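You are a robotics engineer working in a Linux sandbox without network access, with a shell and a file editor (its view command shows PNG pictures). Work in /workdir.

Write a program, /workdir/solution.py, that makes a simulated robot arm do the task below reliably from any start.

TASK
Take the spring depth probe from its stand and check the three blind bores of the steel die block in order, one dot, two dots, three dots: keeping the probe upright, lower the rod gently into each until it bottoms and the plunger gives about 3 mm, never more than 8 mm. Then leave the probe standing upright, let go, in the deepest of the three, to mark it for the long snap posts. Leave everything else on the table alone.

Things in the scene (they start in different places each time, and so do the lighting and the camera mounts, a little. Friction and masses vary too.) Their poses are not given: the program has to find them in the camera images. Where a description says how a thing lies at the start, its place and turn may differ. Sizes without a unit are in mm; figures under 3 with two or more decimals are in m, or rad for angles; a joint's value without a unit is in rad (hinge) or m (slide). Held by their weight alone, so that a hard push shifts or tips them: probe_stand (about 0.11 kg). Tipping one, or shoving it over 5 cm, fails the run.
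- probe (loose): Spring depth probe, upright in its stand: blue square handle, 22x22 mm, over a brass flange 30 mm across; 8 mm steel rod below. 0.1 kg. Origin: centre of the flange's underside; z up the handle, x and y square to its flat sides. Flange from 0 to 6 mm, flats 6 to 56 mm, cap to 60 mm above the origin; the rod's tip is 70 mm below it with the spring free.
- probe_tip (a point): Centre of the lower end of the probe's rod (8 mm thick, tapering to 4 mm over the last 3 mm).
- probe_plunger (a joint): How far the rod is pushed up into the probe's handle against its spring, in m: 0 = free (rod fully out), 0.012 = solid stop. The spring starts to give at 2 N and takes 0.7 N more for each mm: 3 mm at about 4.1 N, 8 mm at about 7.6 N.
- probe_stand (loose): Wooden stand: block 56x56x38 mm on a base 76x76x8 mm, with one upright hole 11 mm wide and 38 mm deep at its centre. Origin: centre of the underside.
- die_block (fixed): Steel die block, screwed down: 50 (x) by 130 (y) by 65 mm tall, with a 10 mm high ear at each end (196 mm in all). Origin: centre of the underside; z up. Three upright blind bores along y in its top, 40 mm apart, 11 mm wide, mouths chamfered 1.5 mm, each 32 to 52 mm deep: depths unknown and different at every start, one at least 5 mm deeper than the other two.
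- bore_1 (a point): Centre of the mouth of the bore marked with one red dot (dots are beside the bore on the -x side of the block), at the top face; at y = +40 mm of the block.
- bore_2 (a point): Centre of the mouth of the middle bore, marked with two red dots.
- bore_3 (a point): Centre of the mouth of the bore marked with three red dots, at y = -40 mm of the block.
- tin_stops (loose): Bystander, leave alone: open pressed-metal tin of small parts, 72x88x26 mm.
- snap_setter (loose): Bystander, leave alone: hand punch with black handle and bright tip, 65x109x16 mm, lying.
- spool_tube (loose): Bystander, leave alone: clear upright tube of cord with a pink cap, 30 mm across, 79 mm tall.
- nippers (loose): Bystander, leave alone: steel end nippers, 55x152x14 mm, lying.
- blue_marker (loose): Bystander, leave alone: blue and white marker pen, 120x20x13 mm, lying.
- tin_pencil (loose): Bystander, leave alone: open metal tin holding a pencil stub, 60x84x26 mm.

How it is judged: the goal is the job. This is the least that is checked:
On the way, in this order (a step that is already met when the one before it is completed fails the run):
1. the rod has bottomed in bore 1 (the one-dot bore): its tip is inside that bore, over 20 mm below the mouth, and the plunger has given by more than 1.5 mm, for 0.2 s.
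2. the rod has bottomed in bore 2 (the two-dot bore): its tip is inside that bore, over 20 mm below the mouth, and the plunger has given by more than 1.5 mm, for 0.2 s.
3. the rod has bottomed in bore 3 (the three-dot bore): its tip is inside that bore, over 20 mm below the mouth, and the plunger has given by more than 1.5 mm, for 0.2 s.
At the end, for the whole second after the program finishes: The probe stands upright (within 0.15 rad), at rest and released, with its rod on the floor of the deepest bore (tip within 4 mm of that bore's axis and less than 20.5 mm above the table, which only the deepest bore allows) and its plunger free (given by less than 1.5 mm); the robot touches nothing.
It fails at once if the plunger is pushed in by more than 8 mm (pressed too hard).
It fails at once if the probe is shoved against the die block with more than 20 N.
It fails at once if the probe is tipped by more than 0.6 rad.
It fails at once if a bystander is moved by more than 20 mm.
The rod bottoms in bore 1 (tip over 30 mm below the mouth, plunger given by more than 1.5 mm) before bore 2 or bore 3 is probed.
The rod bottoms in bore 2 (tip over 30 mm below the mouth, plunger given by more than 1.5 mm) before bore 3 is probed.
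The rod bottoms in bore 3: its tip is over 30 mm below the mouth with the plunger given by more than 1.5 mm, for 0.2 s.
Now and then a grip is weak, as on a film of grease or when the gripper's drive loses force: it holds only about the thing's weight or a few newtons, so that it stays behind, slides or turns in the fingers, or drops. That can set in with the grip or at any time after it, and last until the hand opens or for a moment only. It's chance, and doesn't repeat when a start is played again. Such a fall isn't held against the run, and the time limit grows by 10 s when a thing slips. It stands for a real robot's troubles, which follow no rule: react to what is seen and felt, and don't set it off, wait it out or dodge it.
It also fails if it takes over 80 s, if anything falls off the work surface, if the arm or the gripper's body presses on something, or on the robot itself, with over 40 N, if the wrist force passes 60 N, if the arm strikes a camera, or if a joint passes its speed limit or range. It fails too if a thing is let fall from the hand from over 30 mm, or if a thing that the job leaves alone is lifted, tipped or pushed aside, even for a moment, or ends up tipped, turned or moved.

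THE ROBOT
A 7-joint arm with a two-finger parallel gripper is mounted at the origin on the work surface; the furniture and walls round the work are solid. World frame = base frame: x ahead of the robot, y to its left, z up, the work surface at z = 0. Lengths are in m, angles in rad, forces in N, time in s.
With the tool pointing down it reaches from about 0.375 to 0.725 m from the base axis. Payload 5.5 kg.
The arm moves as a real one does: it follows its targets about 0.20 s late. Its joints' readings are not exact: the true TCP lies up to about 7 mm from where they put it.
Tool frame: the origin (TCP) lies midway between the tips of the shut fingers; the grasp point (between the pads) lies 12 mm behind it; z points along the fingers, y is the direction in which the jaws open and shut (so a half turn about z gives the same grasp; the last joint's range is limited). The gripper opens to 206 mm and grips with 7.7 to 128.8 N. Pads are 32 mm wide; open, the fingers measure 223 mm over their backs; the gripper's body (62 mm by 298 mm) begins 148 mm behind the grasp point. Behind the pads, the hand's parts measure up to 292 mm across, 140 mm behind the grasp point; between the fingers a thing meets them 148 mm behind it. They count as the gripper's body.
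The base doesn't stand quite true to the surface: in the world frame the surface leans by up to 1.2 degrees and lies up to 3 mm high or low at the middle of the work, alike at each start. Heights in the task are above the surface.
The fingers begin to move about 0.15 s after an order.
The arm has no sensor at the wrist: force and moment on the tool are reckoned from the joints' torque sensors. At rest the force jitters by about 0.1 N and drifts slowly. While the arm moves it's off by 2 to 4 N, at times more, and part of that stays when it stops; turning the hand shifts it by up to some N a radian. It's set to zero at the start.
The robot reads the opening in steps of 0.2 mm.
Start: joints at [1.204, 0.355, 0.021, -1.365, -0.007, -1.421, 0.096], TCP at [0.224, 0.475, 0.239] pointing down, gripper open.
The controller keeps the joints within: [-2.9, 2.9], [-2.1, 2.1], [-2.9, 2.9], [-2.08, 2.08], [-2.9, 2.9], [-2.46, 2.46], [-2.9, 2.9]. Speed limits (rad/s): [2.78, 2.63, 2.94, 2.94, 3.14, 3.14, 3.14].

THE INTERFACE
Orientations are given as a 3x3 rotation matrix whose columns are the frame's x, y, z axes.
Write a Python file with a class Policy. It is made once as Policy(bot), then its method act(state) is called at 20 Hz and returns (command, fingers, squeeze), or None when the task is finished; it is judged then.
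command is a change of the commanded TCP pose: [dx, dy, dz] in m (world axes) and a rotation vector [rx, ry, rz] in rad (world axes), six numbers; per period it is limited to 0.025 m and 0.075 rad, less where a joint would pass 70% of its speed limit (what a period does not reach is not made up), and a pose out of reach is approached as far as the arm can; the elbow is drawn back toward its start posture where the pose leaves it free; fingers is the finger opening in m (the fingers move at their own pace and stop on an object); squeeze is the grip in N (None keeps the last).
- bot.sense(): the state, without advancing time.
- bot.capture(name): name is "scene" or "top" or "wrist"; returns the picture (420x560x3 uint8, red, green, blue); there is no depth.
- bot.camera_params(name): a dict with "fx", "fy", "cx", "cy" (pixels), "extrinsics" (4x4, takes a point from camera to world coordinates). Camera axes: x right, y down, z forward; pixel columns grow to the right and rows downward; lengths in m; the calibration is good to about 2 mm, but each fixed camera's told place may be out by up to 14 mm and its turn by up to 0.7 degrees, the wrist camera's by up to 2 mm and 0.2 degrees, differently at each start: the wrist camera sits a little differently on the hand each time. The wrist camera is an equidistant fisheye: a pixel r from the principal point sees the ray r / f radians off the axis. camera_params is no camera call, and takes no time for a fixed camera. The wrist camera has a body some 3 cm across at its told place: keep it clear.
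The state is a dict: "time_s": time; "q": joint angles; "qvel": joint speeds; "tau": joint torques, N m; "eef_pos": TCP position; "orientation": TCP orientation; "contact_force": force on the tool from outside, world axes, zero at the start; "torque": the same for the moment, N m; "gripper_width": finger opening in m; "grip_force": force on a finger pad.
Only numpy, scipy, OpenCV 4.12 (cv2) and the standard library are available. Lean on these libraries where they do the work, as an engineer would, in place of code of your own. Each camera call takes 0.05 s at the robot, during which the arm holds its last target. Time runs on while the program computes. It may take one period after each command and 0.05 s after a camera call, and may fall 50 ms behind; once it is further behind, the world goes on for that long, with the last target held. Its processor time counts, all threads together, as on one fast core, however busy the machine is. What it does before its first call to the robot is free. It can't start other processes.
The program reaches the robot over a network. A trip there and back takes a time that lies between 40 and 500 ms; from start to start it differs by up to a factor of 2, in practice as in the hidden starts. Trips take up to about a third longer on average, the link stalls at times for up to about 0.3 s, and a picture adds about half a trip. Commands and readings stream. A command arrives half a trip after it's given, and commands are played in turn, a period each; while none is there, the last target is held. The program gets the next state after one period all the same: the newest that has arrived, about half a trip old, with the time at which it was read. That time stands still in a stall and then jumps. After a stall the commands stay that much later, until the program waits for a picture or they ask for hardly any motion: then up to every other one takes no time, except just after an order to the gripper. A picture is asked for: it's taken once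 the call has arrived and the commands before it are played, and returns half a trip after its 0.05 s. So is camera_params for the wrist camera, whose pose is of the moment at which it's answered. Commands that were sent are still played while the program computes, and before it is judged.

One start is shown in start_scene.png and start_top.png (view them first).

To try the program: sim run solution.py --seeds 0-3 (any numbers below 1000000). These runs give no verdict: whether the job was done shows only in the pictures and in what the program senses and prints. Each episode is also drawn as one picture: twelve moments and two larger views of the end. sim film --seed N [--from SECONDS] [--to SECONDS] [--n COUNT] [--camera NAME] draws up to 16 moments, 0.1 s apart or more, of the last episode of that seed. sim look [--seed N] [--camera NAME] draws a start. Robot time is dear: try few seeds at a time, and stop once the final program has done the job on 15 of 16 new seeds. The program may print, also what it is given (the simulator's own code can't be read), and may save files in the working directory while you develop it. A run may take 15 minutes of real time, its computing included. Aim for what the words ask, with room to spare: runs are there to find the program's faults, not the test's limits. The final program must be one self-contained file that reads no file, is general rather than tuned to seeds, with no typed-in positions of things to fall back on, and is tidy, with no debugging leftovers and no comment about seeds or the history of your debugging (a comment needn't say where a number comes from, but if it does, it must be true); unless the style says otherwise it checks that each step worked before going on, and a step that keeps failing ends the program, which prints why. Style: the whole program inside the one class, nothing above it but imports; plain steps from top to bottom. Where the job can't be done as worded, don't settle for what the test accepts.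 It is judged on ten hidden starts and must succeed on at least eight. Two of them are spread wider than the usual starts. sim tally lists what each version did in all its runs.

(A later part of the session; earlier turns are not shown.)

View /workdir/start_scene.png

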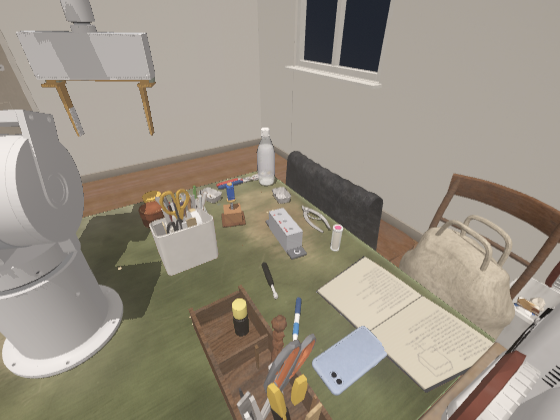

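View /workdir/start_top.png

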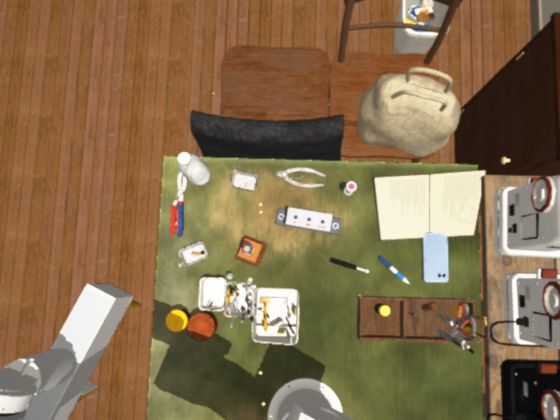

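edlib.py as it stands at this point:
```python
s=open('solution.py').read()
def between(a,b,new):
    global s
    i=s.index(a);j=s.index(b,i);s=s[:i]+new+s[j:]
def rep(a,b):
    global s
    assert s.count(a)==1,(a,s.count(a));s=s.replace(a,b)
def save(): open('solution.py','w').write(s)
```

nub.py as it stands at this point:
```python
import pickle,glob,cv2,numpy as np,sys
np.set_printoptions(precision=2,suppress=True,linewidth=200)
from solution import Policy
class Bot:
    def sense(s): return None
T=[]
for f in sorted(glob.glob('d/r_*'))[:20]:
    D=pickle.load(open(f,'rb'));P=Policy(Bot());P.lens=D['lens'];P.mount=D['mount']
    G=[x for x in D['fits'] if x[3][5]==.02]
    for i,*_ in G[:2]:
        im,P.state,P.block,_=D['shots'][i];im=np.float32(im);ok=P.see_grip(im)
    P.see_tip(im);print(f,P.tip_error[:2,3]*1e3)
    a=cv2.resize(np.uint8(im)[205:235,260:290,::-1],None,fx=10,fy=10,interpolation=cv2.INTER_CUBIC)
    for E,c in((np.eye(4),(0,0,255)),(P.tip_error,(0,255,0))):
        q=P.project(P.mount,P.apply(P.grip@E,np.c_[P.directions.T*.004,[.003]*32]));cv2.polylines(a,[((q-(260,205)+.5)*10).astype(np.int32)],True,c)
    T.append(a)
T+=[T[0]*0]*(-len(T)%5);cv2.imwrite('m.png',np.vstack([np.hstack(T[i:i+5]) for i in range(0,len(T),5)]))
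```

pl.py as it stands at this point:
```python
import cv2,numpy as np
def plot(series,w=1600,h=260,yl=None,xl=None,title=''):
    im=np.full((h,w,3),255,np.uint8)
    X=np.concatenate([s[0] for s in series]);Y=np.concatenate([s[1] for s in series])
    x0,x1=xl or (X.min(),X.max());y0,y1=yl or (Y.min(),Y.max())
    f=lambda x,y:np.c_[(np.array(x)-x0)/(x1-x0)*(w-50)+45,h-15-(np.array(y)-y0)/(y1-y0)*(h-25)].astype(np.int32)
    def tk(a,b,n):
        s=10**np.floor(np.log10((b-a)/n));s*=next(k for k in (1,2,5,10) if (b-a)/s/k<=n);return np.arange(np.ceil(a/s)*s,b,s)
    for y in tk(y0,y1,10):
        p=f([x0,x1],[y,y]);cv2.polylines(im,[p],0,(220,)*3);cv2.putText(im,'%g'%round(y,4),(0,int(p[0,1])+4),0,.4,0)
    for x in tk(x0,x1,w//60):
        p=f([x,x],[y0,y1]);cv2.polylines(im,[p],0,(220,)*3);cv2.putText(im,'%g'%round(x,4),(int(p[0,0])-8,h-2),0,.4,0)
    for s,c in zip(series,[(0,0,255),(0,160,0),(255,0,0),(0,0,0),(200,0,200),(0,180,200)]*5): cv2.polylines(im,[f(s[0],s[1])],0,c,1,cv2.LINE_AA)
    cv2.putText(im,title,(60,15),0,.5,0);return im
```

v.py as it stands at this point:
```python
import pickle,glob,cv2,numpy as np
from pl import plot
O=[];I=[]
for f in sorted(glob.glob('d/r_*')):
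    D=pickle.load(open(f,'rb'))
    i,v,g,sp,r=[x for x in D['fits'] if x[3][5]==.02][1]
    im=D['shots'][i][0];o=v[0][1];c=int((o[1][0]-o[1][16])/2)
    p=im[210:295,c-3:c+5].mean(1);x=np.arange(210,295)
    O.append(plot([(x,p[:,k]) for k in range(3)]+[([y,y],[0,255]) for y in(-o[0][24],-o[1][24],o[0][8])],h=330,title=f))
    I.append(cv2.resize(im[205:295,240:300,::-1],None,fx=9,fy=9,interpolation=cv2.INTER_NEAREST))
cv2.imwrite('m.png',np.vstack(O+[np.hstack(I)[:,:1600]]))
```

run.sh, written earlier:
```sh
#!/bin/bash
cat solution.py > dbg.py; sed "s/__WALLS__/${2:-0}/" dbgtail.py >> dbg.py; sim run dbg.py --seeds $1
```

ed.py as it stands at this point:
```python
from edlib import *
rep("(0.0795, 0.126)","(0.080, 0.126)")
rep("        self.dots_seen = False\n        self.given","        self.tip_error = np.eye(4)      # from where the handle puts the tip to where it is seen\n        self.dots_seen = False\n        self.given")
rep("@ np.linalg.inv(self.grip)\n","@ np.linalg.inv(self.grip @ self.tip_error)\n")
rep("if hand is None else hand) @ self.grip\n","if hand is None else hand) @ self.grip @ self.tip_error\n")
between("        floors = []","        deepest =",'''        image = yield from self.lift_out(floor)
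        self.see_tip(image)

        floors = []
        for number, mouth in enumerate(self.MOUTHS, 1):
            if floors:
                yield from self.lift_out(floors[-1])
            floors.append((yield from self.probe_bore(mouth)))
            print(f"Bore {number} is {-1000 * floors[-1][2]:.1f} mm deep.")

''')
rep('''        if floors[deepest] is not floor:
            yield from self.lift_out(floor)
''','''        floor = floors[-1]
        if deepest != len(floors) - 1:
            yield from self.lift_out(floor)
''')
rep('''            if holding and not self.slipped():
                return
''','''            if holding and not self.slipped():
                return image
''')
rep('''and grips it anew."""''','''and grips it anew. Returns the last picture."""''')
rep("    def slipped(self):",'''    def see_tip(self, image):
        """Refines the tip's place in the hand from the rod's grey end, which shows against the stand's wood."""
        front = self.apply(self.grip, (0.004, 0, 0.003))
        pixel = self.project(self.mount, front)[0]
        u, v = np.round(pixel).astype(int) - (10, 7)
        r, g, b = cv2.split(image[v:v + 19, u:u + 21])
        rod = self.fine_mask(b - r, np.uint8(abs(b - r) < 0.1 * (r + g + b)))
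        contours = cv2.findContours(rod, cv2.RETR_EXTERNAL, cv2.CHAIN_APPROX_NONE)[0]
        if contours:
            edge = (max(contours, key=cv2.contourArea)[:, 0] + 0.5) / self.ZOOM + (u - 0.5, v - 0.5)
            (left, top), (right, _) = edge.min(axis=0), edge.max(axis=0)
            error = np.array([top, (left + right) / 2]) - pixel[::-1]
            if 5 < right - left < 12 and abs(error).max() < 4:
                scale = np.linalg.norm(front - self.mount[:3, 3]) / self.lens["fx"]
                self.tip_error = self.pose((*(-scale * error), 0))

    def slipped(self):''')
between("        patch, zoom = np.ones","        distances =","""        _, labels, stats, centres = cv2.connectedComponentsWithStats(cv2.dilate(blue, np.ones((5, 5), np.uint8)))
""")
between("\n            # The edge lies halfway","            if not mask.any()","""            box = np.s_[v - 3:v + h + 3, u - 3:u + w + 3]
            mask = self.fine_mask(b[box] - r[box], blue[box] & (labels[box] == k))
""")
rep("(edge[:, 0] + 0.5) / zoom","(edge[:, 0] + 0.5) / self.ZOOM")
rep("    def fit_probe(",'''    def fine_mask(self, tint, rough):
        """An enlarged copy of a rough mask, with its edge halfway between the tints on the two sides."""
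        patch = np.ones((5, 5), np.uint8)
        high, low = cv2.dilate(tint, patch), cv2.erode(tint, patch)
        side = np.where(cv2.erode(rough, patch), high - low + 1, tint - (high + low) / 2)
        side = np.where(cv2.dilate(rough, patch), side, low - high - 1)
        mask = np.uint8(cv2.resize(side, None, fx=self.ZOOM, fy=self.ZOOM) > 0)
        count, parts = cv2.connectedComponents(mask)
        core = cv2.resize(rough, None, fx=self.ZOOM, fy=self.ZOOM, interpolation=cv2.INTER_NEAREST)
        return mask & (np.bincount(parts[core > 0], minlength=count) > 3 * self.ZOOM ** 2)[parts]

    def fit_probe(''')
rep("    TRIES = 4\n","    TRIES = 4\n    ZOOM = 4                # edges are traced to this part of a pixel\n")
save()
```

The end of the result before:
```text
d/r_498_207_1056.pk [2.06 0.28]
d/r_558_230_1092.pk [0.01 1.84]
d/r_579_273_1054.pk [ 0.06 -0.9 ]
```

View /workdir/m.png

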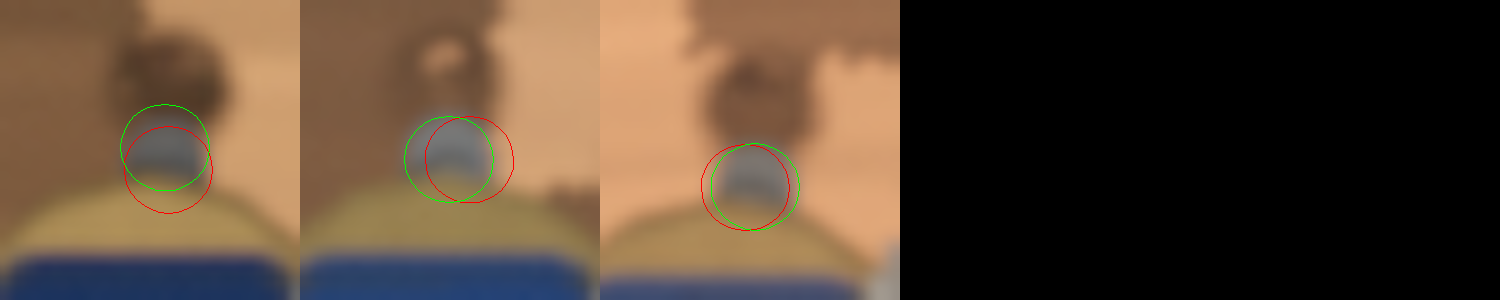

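```bash
cd /workdir; cat > ed.py <<'E'
from edlib import *
rep("        rod = self.fine_mask(b - r, np.uint8(abs(b - r) < 0.1 * (r + g + b)))","        tint = (b - r) / (r + g + b + 1)\n        rod = self.fine_mask(tint, np.uint8(tint > -0.1))")
rep("high - low + 1, tint","high - low + 1e-3, tint");rep("low - high - 1)","low - high - 1e-3)")
save()
E
python3 ed.py; python3 nub.py; ./run.sh 2-5
```

```text
d/r_498_207_1056.pk [0.93 0.39]
d/r_558_230_1092.pk [0.24 1.96]
d/r_579_273_1054.pk [ 0.06 -1.01]
seed 2: ran (69.05 s, 0.12 s of it while the program computed)
  peaks (forces smoothed over 0.04 s; joint_speed as a share of its limit): {'wrist_N': 4.97, 'joint_speed': 0.58}
  printed:
      0.6 name 498_207_1056
      4.4 block (array([494.3 ,  33.37,  57.79]), -19) head 150
      7.9 free 2 [-60.52 169.54 -53.68] [-4.02  2.61] mis 0.82
     10.2 free 3 [-61.01 168.98 -54.46] [-3.84  3.04] mis 0.70
     13.0 grip True [ 0.74  1.55 83.03] [0.34 0.05] mis 0.48 tip [-61.89 171.25 -54.43] F 30 w 21.9 False
     15.3 grip True [-0.81  1.31 85.8 ] [ 1.88 -0.02] mis 0.24 tip [-61.28 170.93  12.95] F 30 w 21.9 False
    The probe slipped on the way up.
     21.6   touch -54.7 jump 2.0
     22.2   lower give 2.8 max 2.8 rise 4.0 side 2.2 yield [ 0. -0.]
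     23.4 grip True [-0.87  1.31 85.77] [ 1.93 -0.02] mis 0.23 tip [-62.44 170.99 -54.86] F 30 w 21.9 False
     23.9 free 1 [-62.17 171.27 -54.84] [0.46 2.59] mis 0.36
     25.4 grip True [ 0.17  1.35 83.02] [-0.23  0.02] mis 0.42 tip [-62.3  171.79 -54.42] F 30 w 21.9 False
     27.7 grip True [ 0.18  1.33 83.22] [-0.28  0.02] mis 0.07 tip [-62.29 171.51  15.56] F 30 w 21.9 False
     27.7 tip_error [0.97 0.97]
     31.1 grip True [-0.42  1.37 82.81] [0.31 0.01] mis 0.15 tip [ 0.75 40.96  8.48] F 30 w 21.9 True
     35.1   touch -33.6 jump 2.1
     35.7   lower give 2.8 max 2.8 rise 4.0 side 2.0 yield [0. 0.]
     35.9 grip True [-0.31  1.4  82.68] [0.21 0.  ] mis 0.13 tip [ -0.16  39.71 -36.36] F 30 w 21.9 True
    Bore 1 is 33.8 mm deep.
     37.6 grip True [ 0.16  1.36 83.05] [-0.25  0.01] mis 0.12 tip [-0.6  40.07 15.33] F 30 w 21.9 True
     39.5 grip True [-0.25  1.39 82.83] [0.15 0.  ] mis 0.14 tip [ 0.67 -0.62  8.6 ] F 30 w 21.9 True
     45.6   touch -48.8 jump 2.8
     46.2   lower give 2.8 max 2.9 rise 4.0 side 1.5 yield [0. 0.]
     46.3 grip True [-0.14  1.37 82.76] [0.04 0.02] mis 0.14 tip [ -0.41  -0.6  -51.57] F 30 w 21.9 True
    Bore 2 is 49.0 mm deep.
     48.3 grip True [-0.04  1.4  82.88] [-0.08  0.01] mis 0.16 tip [-0.    0.2  15.61] F 30 w 21.9 True
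     50.1 grip True [-0.41  1.38 82.79] [0.3  0.01] mis 0.16 tip [  0.53 -40.87   8.47] F 30 w 21.9 True
     54.8   touch -40.2 jump 2.6
     55.4   lower give 2.8 max 2.8 rise 4.9 side 2.0 yield [-0. -0.]
     55.5 grip True [-0.05  1.41 82.71] [-0.06  0.  ] mis 0.13 tip [ -0.54 -40.4  -42.94] F 30 w 21.9 True
    Bore 3 is 40.5 mm deep.
     57.5 grip True [-0.33  1.4  82.81] [0.22 0.  ] mis 0.15 tip [ -0.04 -39.04  15.61] F 30 w 21.9 True
     59.1 grip True [-0.02  1.41 82.92] [-0.1   0.01] mis 0.14 tip [-0.57  0.92  8.09] F 30 w 21.9 True
     63.9   touch -48.7 jump 2.0
     64.5   lower give 2.8 max 2.8 rise 3.9 side 1.9 yield [0. 0.]
     64.6 grip True [-0.16  1.38 82.72] [0.06 0.02] mis 0.13 tip [  0.11  -0.18 -51.35] F 30 w 21.9 True
     67.7 free 1 [  2.3   -0.52 -49.66] [0.31 0.86] mis 0.20
    The probe stands in bore 2.
seed 3: ran (59.94 s, 0.08 s of it while the program computed)
  peaks (forces smoothed over 0.04 s; joint_speed as a share of its limit): {'wrist_N': 6.91, 'joint_speed': 0.5}
  printed:
      0.7 name 495_162_1047
      5.1 block (array([592.5 ,  -5.59,  59.9 ]), 9) head 144
      9.4 free 1 [-61.6  204.45 -57.32] [-1.77 -4.93] mis 0.17
     11.9 free 2 [-62.72 204.46 -57.53] [-0.85 -4.95] mis 0.19
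     14.1 grip True [ 0.32  0.73 83.01] [-0.38  0.01] mis 0.22 tip [-62.86 205.67 -58.05] F 30 w 21.9 False
     16.6 grip True [ 0.47  0.71 83.24] [-0.53  0.02] mis 0.08 tip [-62.96 204.7   15.59] F 30 w 21.9 False
     16.6 tip_error [0.01 0.23]
     19.3 grip True [ 0.27  0.74 83.19] [-0.32  0.01] mis 0.08 tip [-0.43 40.62  7.4 ] F 30 w 21.9 True
     24.6   touch -42.1 jump 2.0
     25.2   lower give 2.8 max 2.8 rise 3.5 side 2.0 yield [-0.  0.]
     25.4 grip True [ 0.32  0.74 83.19] [-0.38  0.01] mis 0.09 tip [ -0.43  39.77 -45.01] F 30 w 21.9 True
    Bore 1 is 42.0 mm deep.
     27.4 grip True [ 0.22  0.74 83.22] [-0.27  0.02] mis 0.10 tip [-0.   40.3  15.64] F 30 w 21.9 True
     29.0 grip True [ 0.2   0.74 83.17] [-0.25  0.02] mis 0.10 tip [-0.34 -0.34  8.26] F 30 w 21.9 True
     35.5   touch -51.4 jump 2.2
     36.1   lower give 2.8 max 2.8 rise 3.9 side 1.9 yield [-0. -0.]
     36.4 grip True [ 0.2   0.75 83.17] [-0.25  0.02] mis 0.09 tip [ -0.06  -0.42 -54.2 ] F 30 w 21.9 True
    Bore 2 is 51.2 mm deep.
     38.5 grip True [ 0.18  0.75 83.2 ] [-0.23  0.02] mis 0.10 tip [ 0.09  0.36 15.72] F 30 w 21.9 True
     40.2 grip True [ 0.17  0.76 83.17] [-0.21  0.02] mis 0.09 tip [ -0.54 -40.32   8.22] F 30 w 21.9 True
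     44.6   touch -36.8 jump 1.7
     45.3   lower give 2.8 max 2.8 rise 3.3 side 1.7 yield [0. 0.]
     45.5 grip True [ 0.18  0.75 83.13] [-0.22  0.02] mis 0.09 tip [ -0.14 -40.31 -39.63] F 30 w 21.9 True
    Bore 3 is 36.7 mm deep.
     47.3 grip True [ 0.12  0.76 83.25] [-0.17  0.02] mis 0.11 tip [  0.11 -39.68  15.51] F 30 w 21.9 True
     49.2 grip True [ 0.13  0.75 83.31] [-0.19  0.02] mis 0.11 tip [0.42 0.34 8.16] F 30 w 21.9 True
     54.3   touch -51.4 jump 1.7
     54.9   lower give 2.8 max 2.8 rise 4.2 side 1.8 yield [-0.  0.]
     55.1 grip True [ 0.11  0.75 83.24] [-0.16  0.02] mis 0.10 tip [ -0.24  -0.31 -54.12] F 30 w 21.9 True
     58.5 free 1 [ -0.5   -0.5  -51.29] [3.95 1.43] mis 0.16
    The probe stands in bore 2.
seed 4: ran (58.83 s, 0.25 s of it while the program computed)
  peaks (forces smoothed over 0.04 s; joint_speed as a share of its limit): {'wrist_N': 4.95, 'joint_speed': 0.57}
  printed:
      0.6 name 471_255_1095
      4.5 block (array([542.01,  54.07,  57.75]), -20) head 152
      6.6 free 2 [-132.39  180.87  -54.01] [ 2.06 -5.33] mis 0.83
      8.9 free 3 [-131.48  179.15  -54.71] [ 1.17 -4.27] mis 0.73
     14.4 grip True [ 0.93  0.78 83.03] [-0.3   0.02] mis 0.43 tip [-131.11  180.23  -54.59] F 30 w 21.9 False
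     17.2 grip True [ 0.92  0.78 83.43] [-0.36  0.03] mis 0.12 tip [-130.1   180.21   16.27] F 30 w 21.9 False
     17.2 tip_error [0.43 0.41]
     20.5 grip True [ 0.92  0.81 83.59] [-0.34  0.02] mis 0.12 tip [-0.16 40.61  7.91] F 30 w 21.9 True
     26.3   touch -47.4 jump 1.6
     26.9   lower give 2.8 max 2.8 rise 3.9 side 2.1 yield [-0. -0.]
     27.1 grip True [ 0.99  0.81 83.53] [-0.41  0.03] mis 0.12 tip [ -0.05  39.59 -50.2 ] F 30 w 21.9 True
    Bore 1 is 46.8 mm deep.
     29.0 grip True [ 0.78  0.79 83.48] [-0.21  0.03] mis 0.13 tip [ 0.18 40.31 15.74] F 30 w 21.9 True
     30.8 grip True [ 1.02  0.76 83.63] [-0.43  0.05] mis 0.16 tip [ 0.2  -0.81  8.25] F 30 w 21.9 True
     35.8   touch -40.6 jump 2.5
     36.4   lower give 2.8 max 2.8 rise 4.2 side 2.5 yield [-0. -0.]
     36.6 grip True [ 0.8   0.82 83.44] [-0.24  0.02] mis 0.13 tip [  0.16  -0.38 -43.26] F 30 w 21.9 True
    Bore 2 is 40.0 mm deep.
     38.5 grip True [ 0.86  0.8  83.56] [-0.27  0.03] mis 0.14 tip [-0.02  0.33 15.58] F 30 w 21.9 True
     40.4 grip True [ 0.67  0.83 83.52] [-0.1   0.01] mis 0.13 tip [  0.43 -40.63   8.36] F 30 w 21.9 True
     44.5   touch -35.4 jump 1.9
     45.0   lower give 2.8 max 2.8 rise 4.6 side 2.1 yield [-0. -0.]
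     45.2 grip True [ 0.86  0.79 83.52] [-0.28  0.02] mis 0.14 tip [ -0.37 -40.37 -38.16] F 30 w 21.9 True
    Bore 3 is 34.9 mm deep.
     46.9 grip True [ 0.58  0.81 83.57] [-0.02  0.02] mis 0.12 tip [  0.18 -39.77  15.62] F 30 w 21.9 True
     48.8 grip True [ 0.6   0.8  83.51] [-0.03  0.02] mis 0.11 tip [-0.8  41.21  8.2 ] F 30 w 21.9 True
     53.5   touch -47.2 jump 2.9
     54.1   lower give 2.8 max 2.8 rise 4.0 side 1.9 yield [-0. -0.]
     54.2 grip True [ 0.71  0.78 83.55] [-0.14  0.03] mis 0.12 tip [ -0.01  39.79 -50.07] F 30 w 21.9 True
     57.4 free 1 [  0.9   39.86 -48.15] [1.33 1.21] mis 0.28
    The probe stands in bore 1.
seed 5: ran (49.51 s, 0.23 s of it while the program computed)
  peaks (forces smoothed over 0.04 s; joint_speed as a share of its limit): {'wrist_N': 5.46, 'joint_speed': 0.57}
  printed:
      0.8 name 597_159_1026
      5.7 block (array([499.46,  15.94,  57.21]), -7) head 148
      7.7 free 2 [ 93.71 164.45 -55.55] [-6.11 -0.8 ] mis 0.55
     10.7 free 3 [ 93.64 163.52 -56.05] [-5.75 -0.12] mis 0.75
     13.9 grip True [-0.    1.21 83.02] [0.04 0.02] mis 0.21 tip [ 93.82 163.49 -55.98] F 30 w 21.9 False
     16.2 grip True [ 0.06  1.21 83.2 ] [-0.05  0.01] mis 0.05 tip [ 93.95 163.61  15.88] F 30 w 21.9 False
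     16.2 tip_error [0.86 0.06]
     19.5 grip True [ 0.14  1.23 83.48] [-0.13  0.01] mis 0.15 tip [ 0.57 41.42  7.83] F 30 w 21.9 True
     24.6   touch -42.1 jump 2.1
     25.2   lower give 2.8 max 2.8 rise 3.7 side 1.9 yield [ 0. -0.]
     25.4 grip True [ 0.08  1.21 83.44] [-0.07  0.01] mis 0.13 tip [ -0.11  39.63 -44.95] F 30 w 21.9 True
    Bore 1 is 41.6 mm deep.
     27.3 grip True [ 0.12  1.21 83.53] [-0.12  0.01] mis 0.14 tip [-0.01 40.1  15.61] F 30 w 21.9 True
     29.0 grip True [ 0.13  1.23 83.49] [-0.12  0.01] mis 0.16 tip [-0.08 -0.32  8.4 ] F 30 w 21.9 True
     33.4   touch -37.2 jump 2.2
     33.9   lower give 2.8 max 2.8 rise 3.8 side 2.2 yield [0. 0.]
     34.2 grip True [ 0.14  1.23 83.5 ] [-0.14  0.01] mis 0.16 tip [ -0.26  -0.27 -40.03] F 30 w 21.9 True
    Bore 2 is 36.8 mm deep.
     36.0 grip True [ 0.15  1.22 83.51] [-0.14  0.01] mis 0.16 tip [-0.1   0.1  15.63] F 30 w 21.9 True
     37.8 grip True [ 0.16  1.24 83.5 ] [-0.15  0.01] mis 0.16 tip [ -0.11 -41.14   8.36] F 30 w 21.9 True
     44.1   touch -50.8 jump 2.1
     44.7   lower give 2.8 max 2.8 rise 4.8 side 1.4 yield [ 0. -0.]
     44.9 grip True [ 0.17  1.24 83.51] [-0.17  0.01] mis 0.16 tip [ -0.53 -40.7  -53.58] F 30 w 21.9 True
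    Bore 3 is 50.3 mm deep.
     48.1 free 1 [  0.5  -40.96 -51.1 ] [3.64 3.95] mis 0.20
    The probe stands in bore 3.
seed 2 drawn, picture: /workdir/pics/film_15_2.png
seed 3 drawn, picture: /workdir/pics/film_15_3.png
seed 4 drawn, picture: /workdir/pics/film_15_4.png
seed 5 drawn, picture: /workdir/pics/film_15_5.png
4 run
```

View /workdir/pics/film_15_4.png

```bash
cd /workdir; cat > v.py <<'E'
import pickle,glob,cv2,numpy as np,sys
from pl import plot
O=[]
for f in sys.argv[3:]:
    D=pickle.load(open(glob.glob(f'd/r_{f}*')[0],'rb'));log=D['log'][12:];xl=(float(sys.argv[1]),float(sys.argv[2]))
    t=np.array([s['time_s'] for s,_ in log]);F=np.array([s['contact_force'] for s,_ in log]);P=np.array([s['eef_pos'] for s,_ in log]);T=np.array([x[:3,3] for _,x in log]);G=np.array([s['grip_force'] for s,_ in log]);W=np.array([s['gripper_width'] for s,_ in log]);Q=np.array([abs(s['qvel']).max() for s,_ in log])
    i=np.searchsorted(t,xl[0]+4)
    O.append(plot([(t,F[:,k]-F[i,k]) for k in range(3)]+[(t,G/5),(t,W*100)],xl=xl,yl=(-7,7),title=f))
    O.append(plot([(t,(P-T)[:,k]*1e3) for k in range(3)]+[(t,T[:,2]*40-4),(t,Q*100)],xl=xl,yl=(-3,4)))
cv2.imwrite('m.png',np.vstack(O))
E
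python3 v.py 3 22 498_207 471_255 597_159
```

View /workdir/m.png

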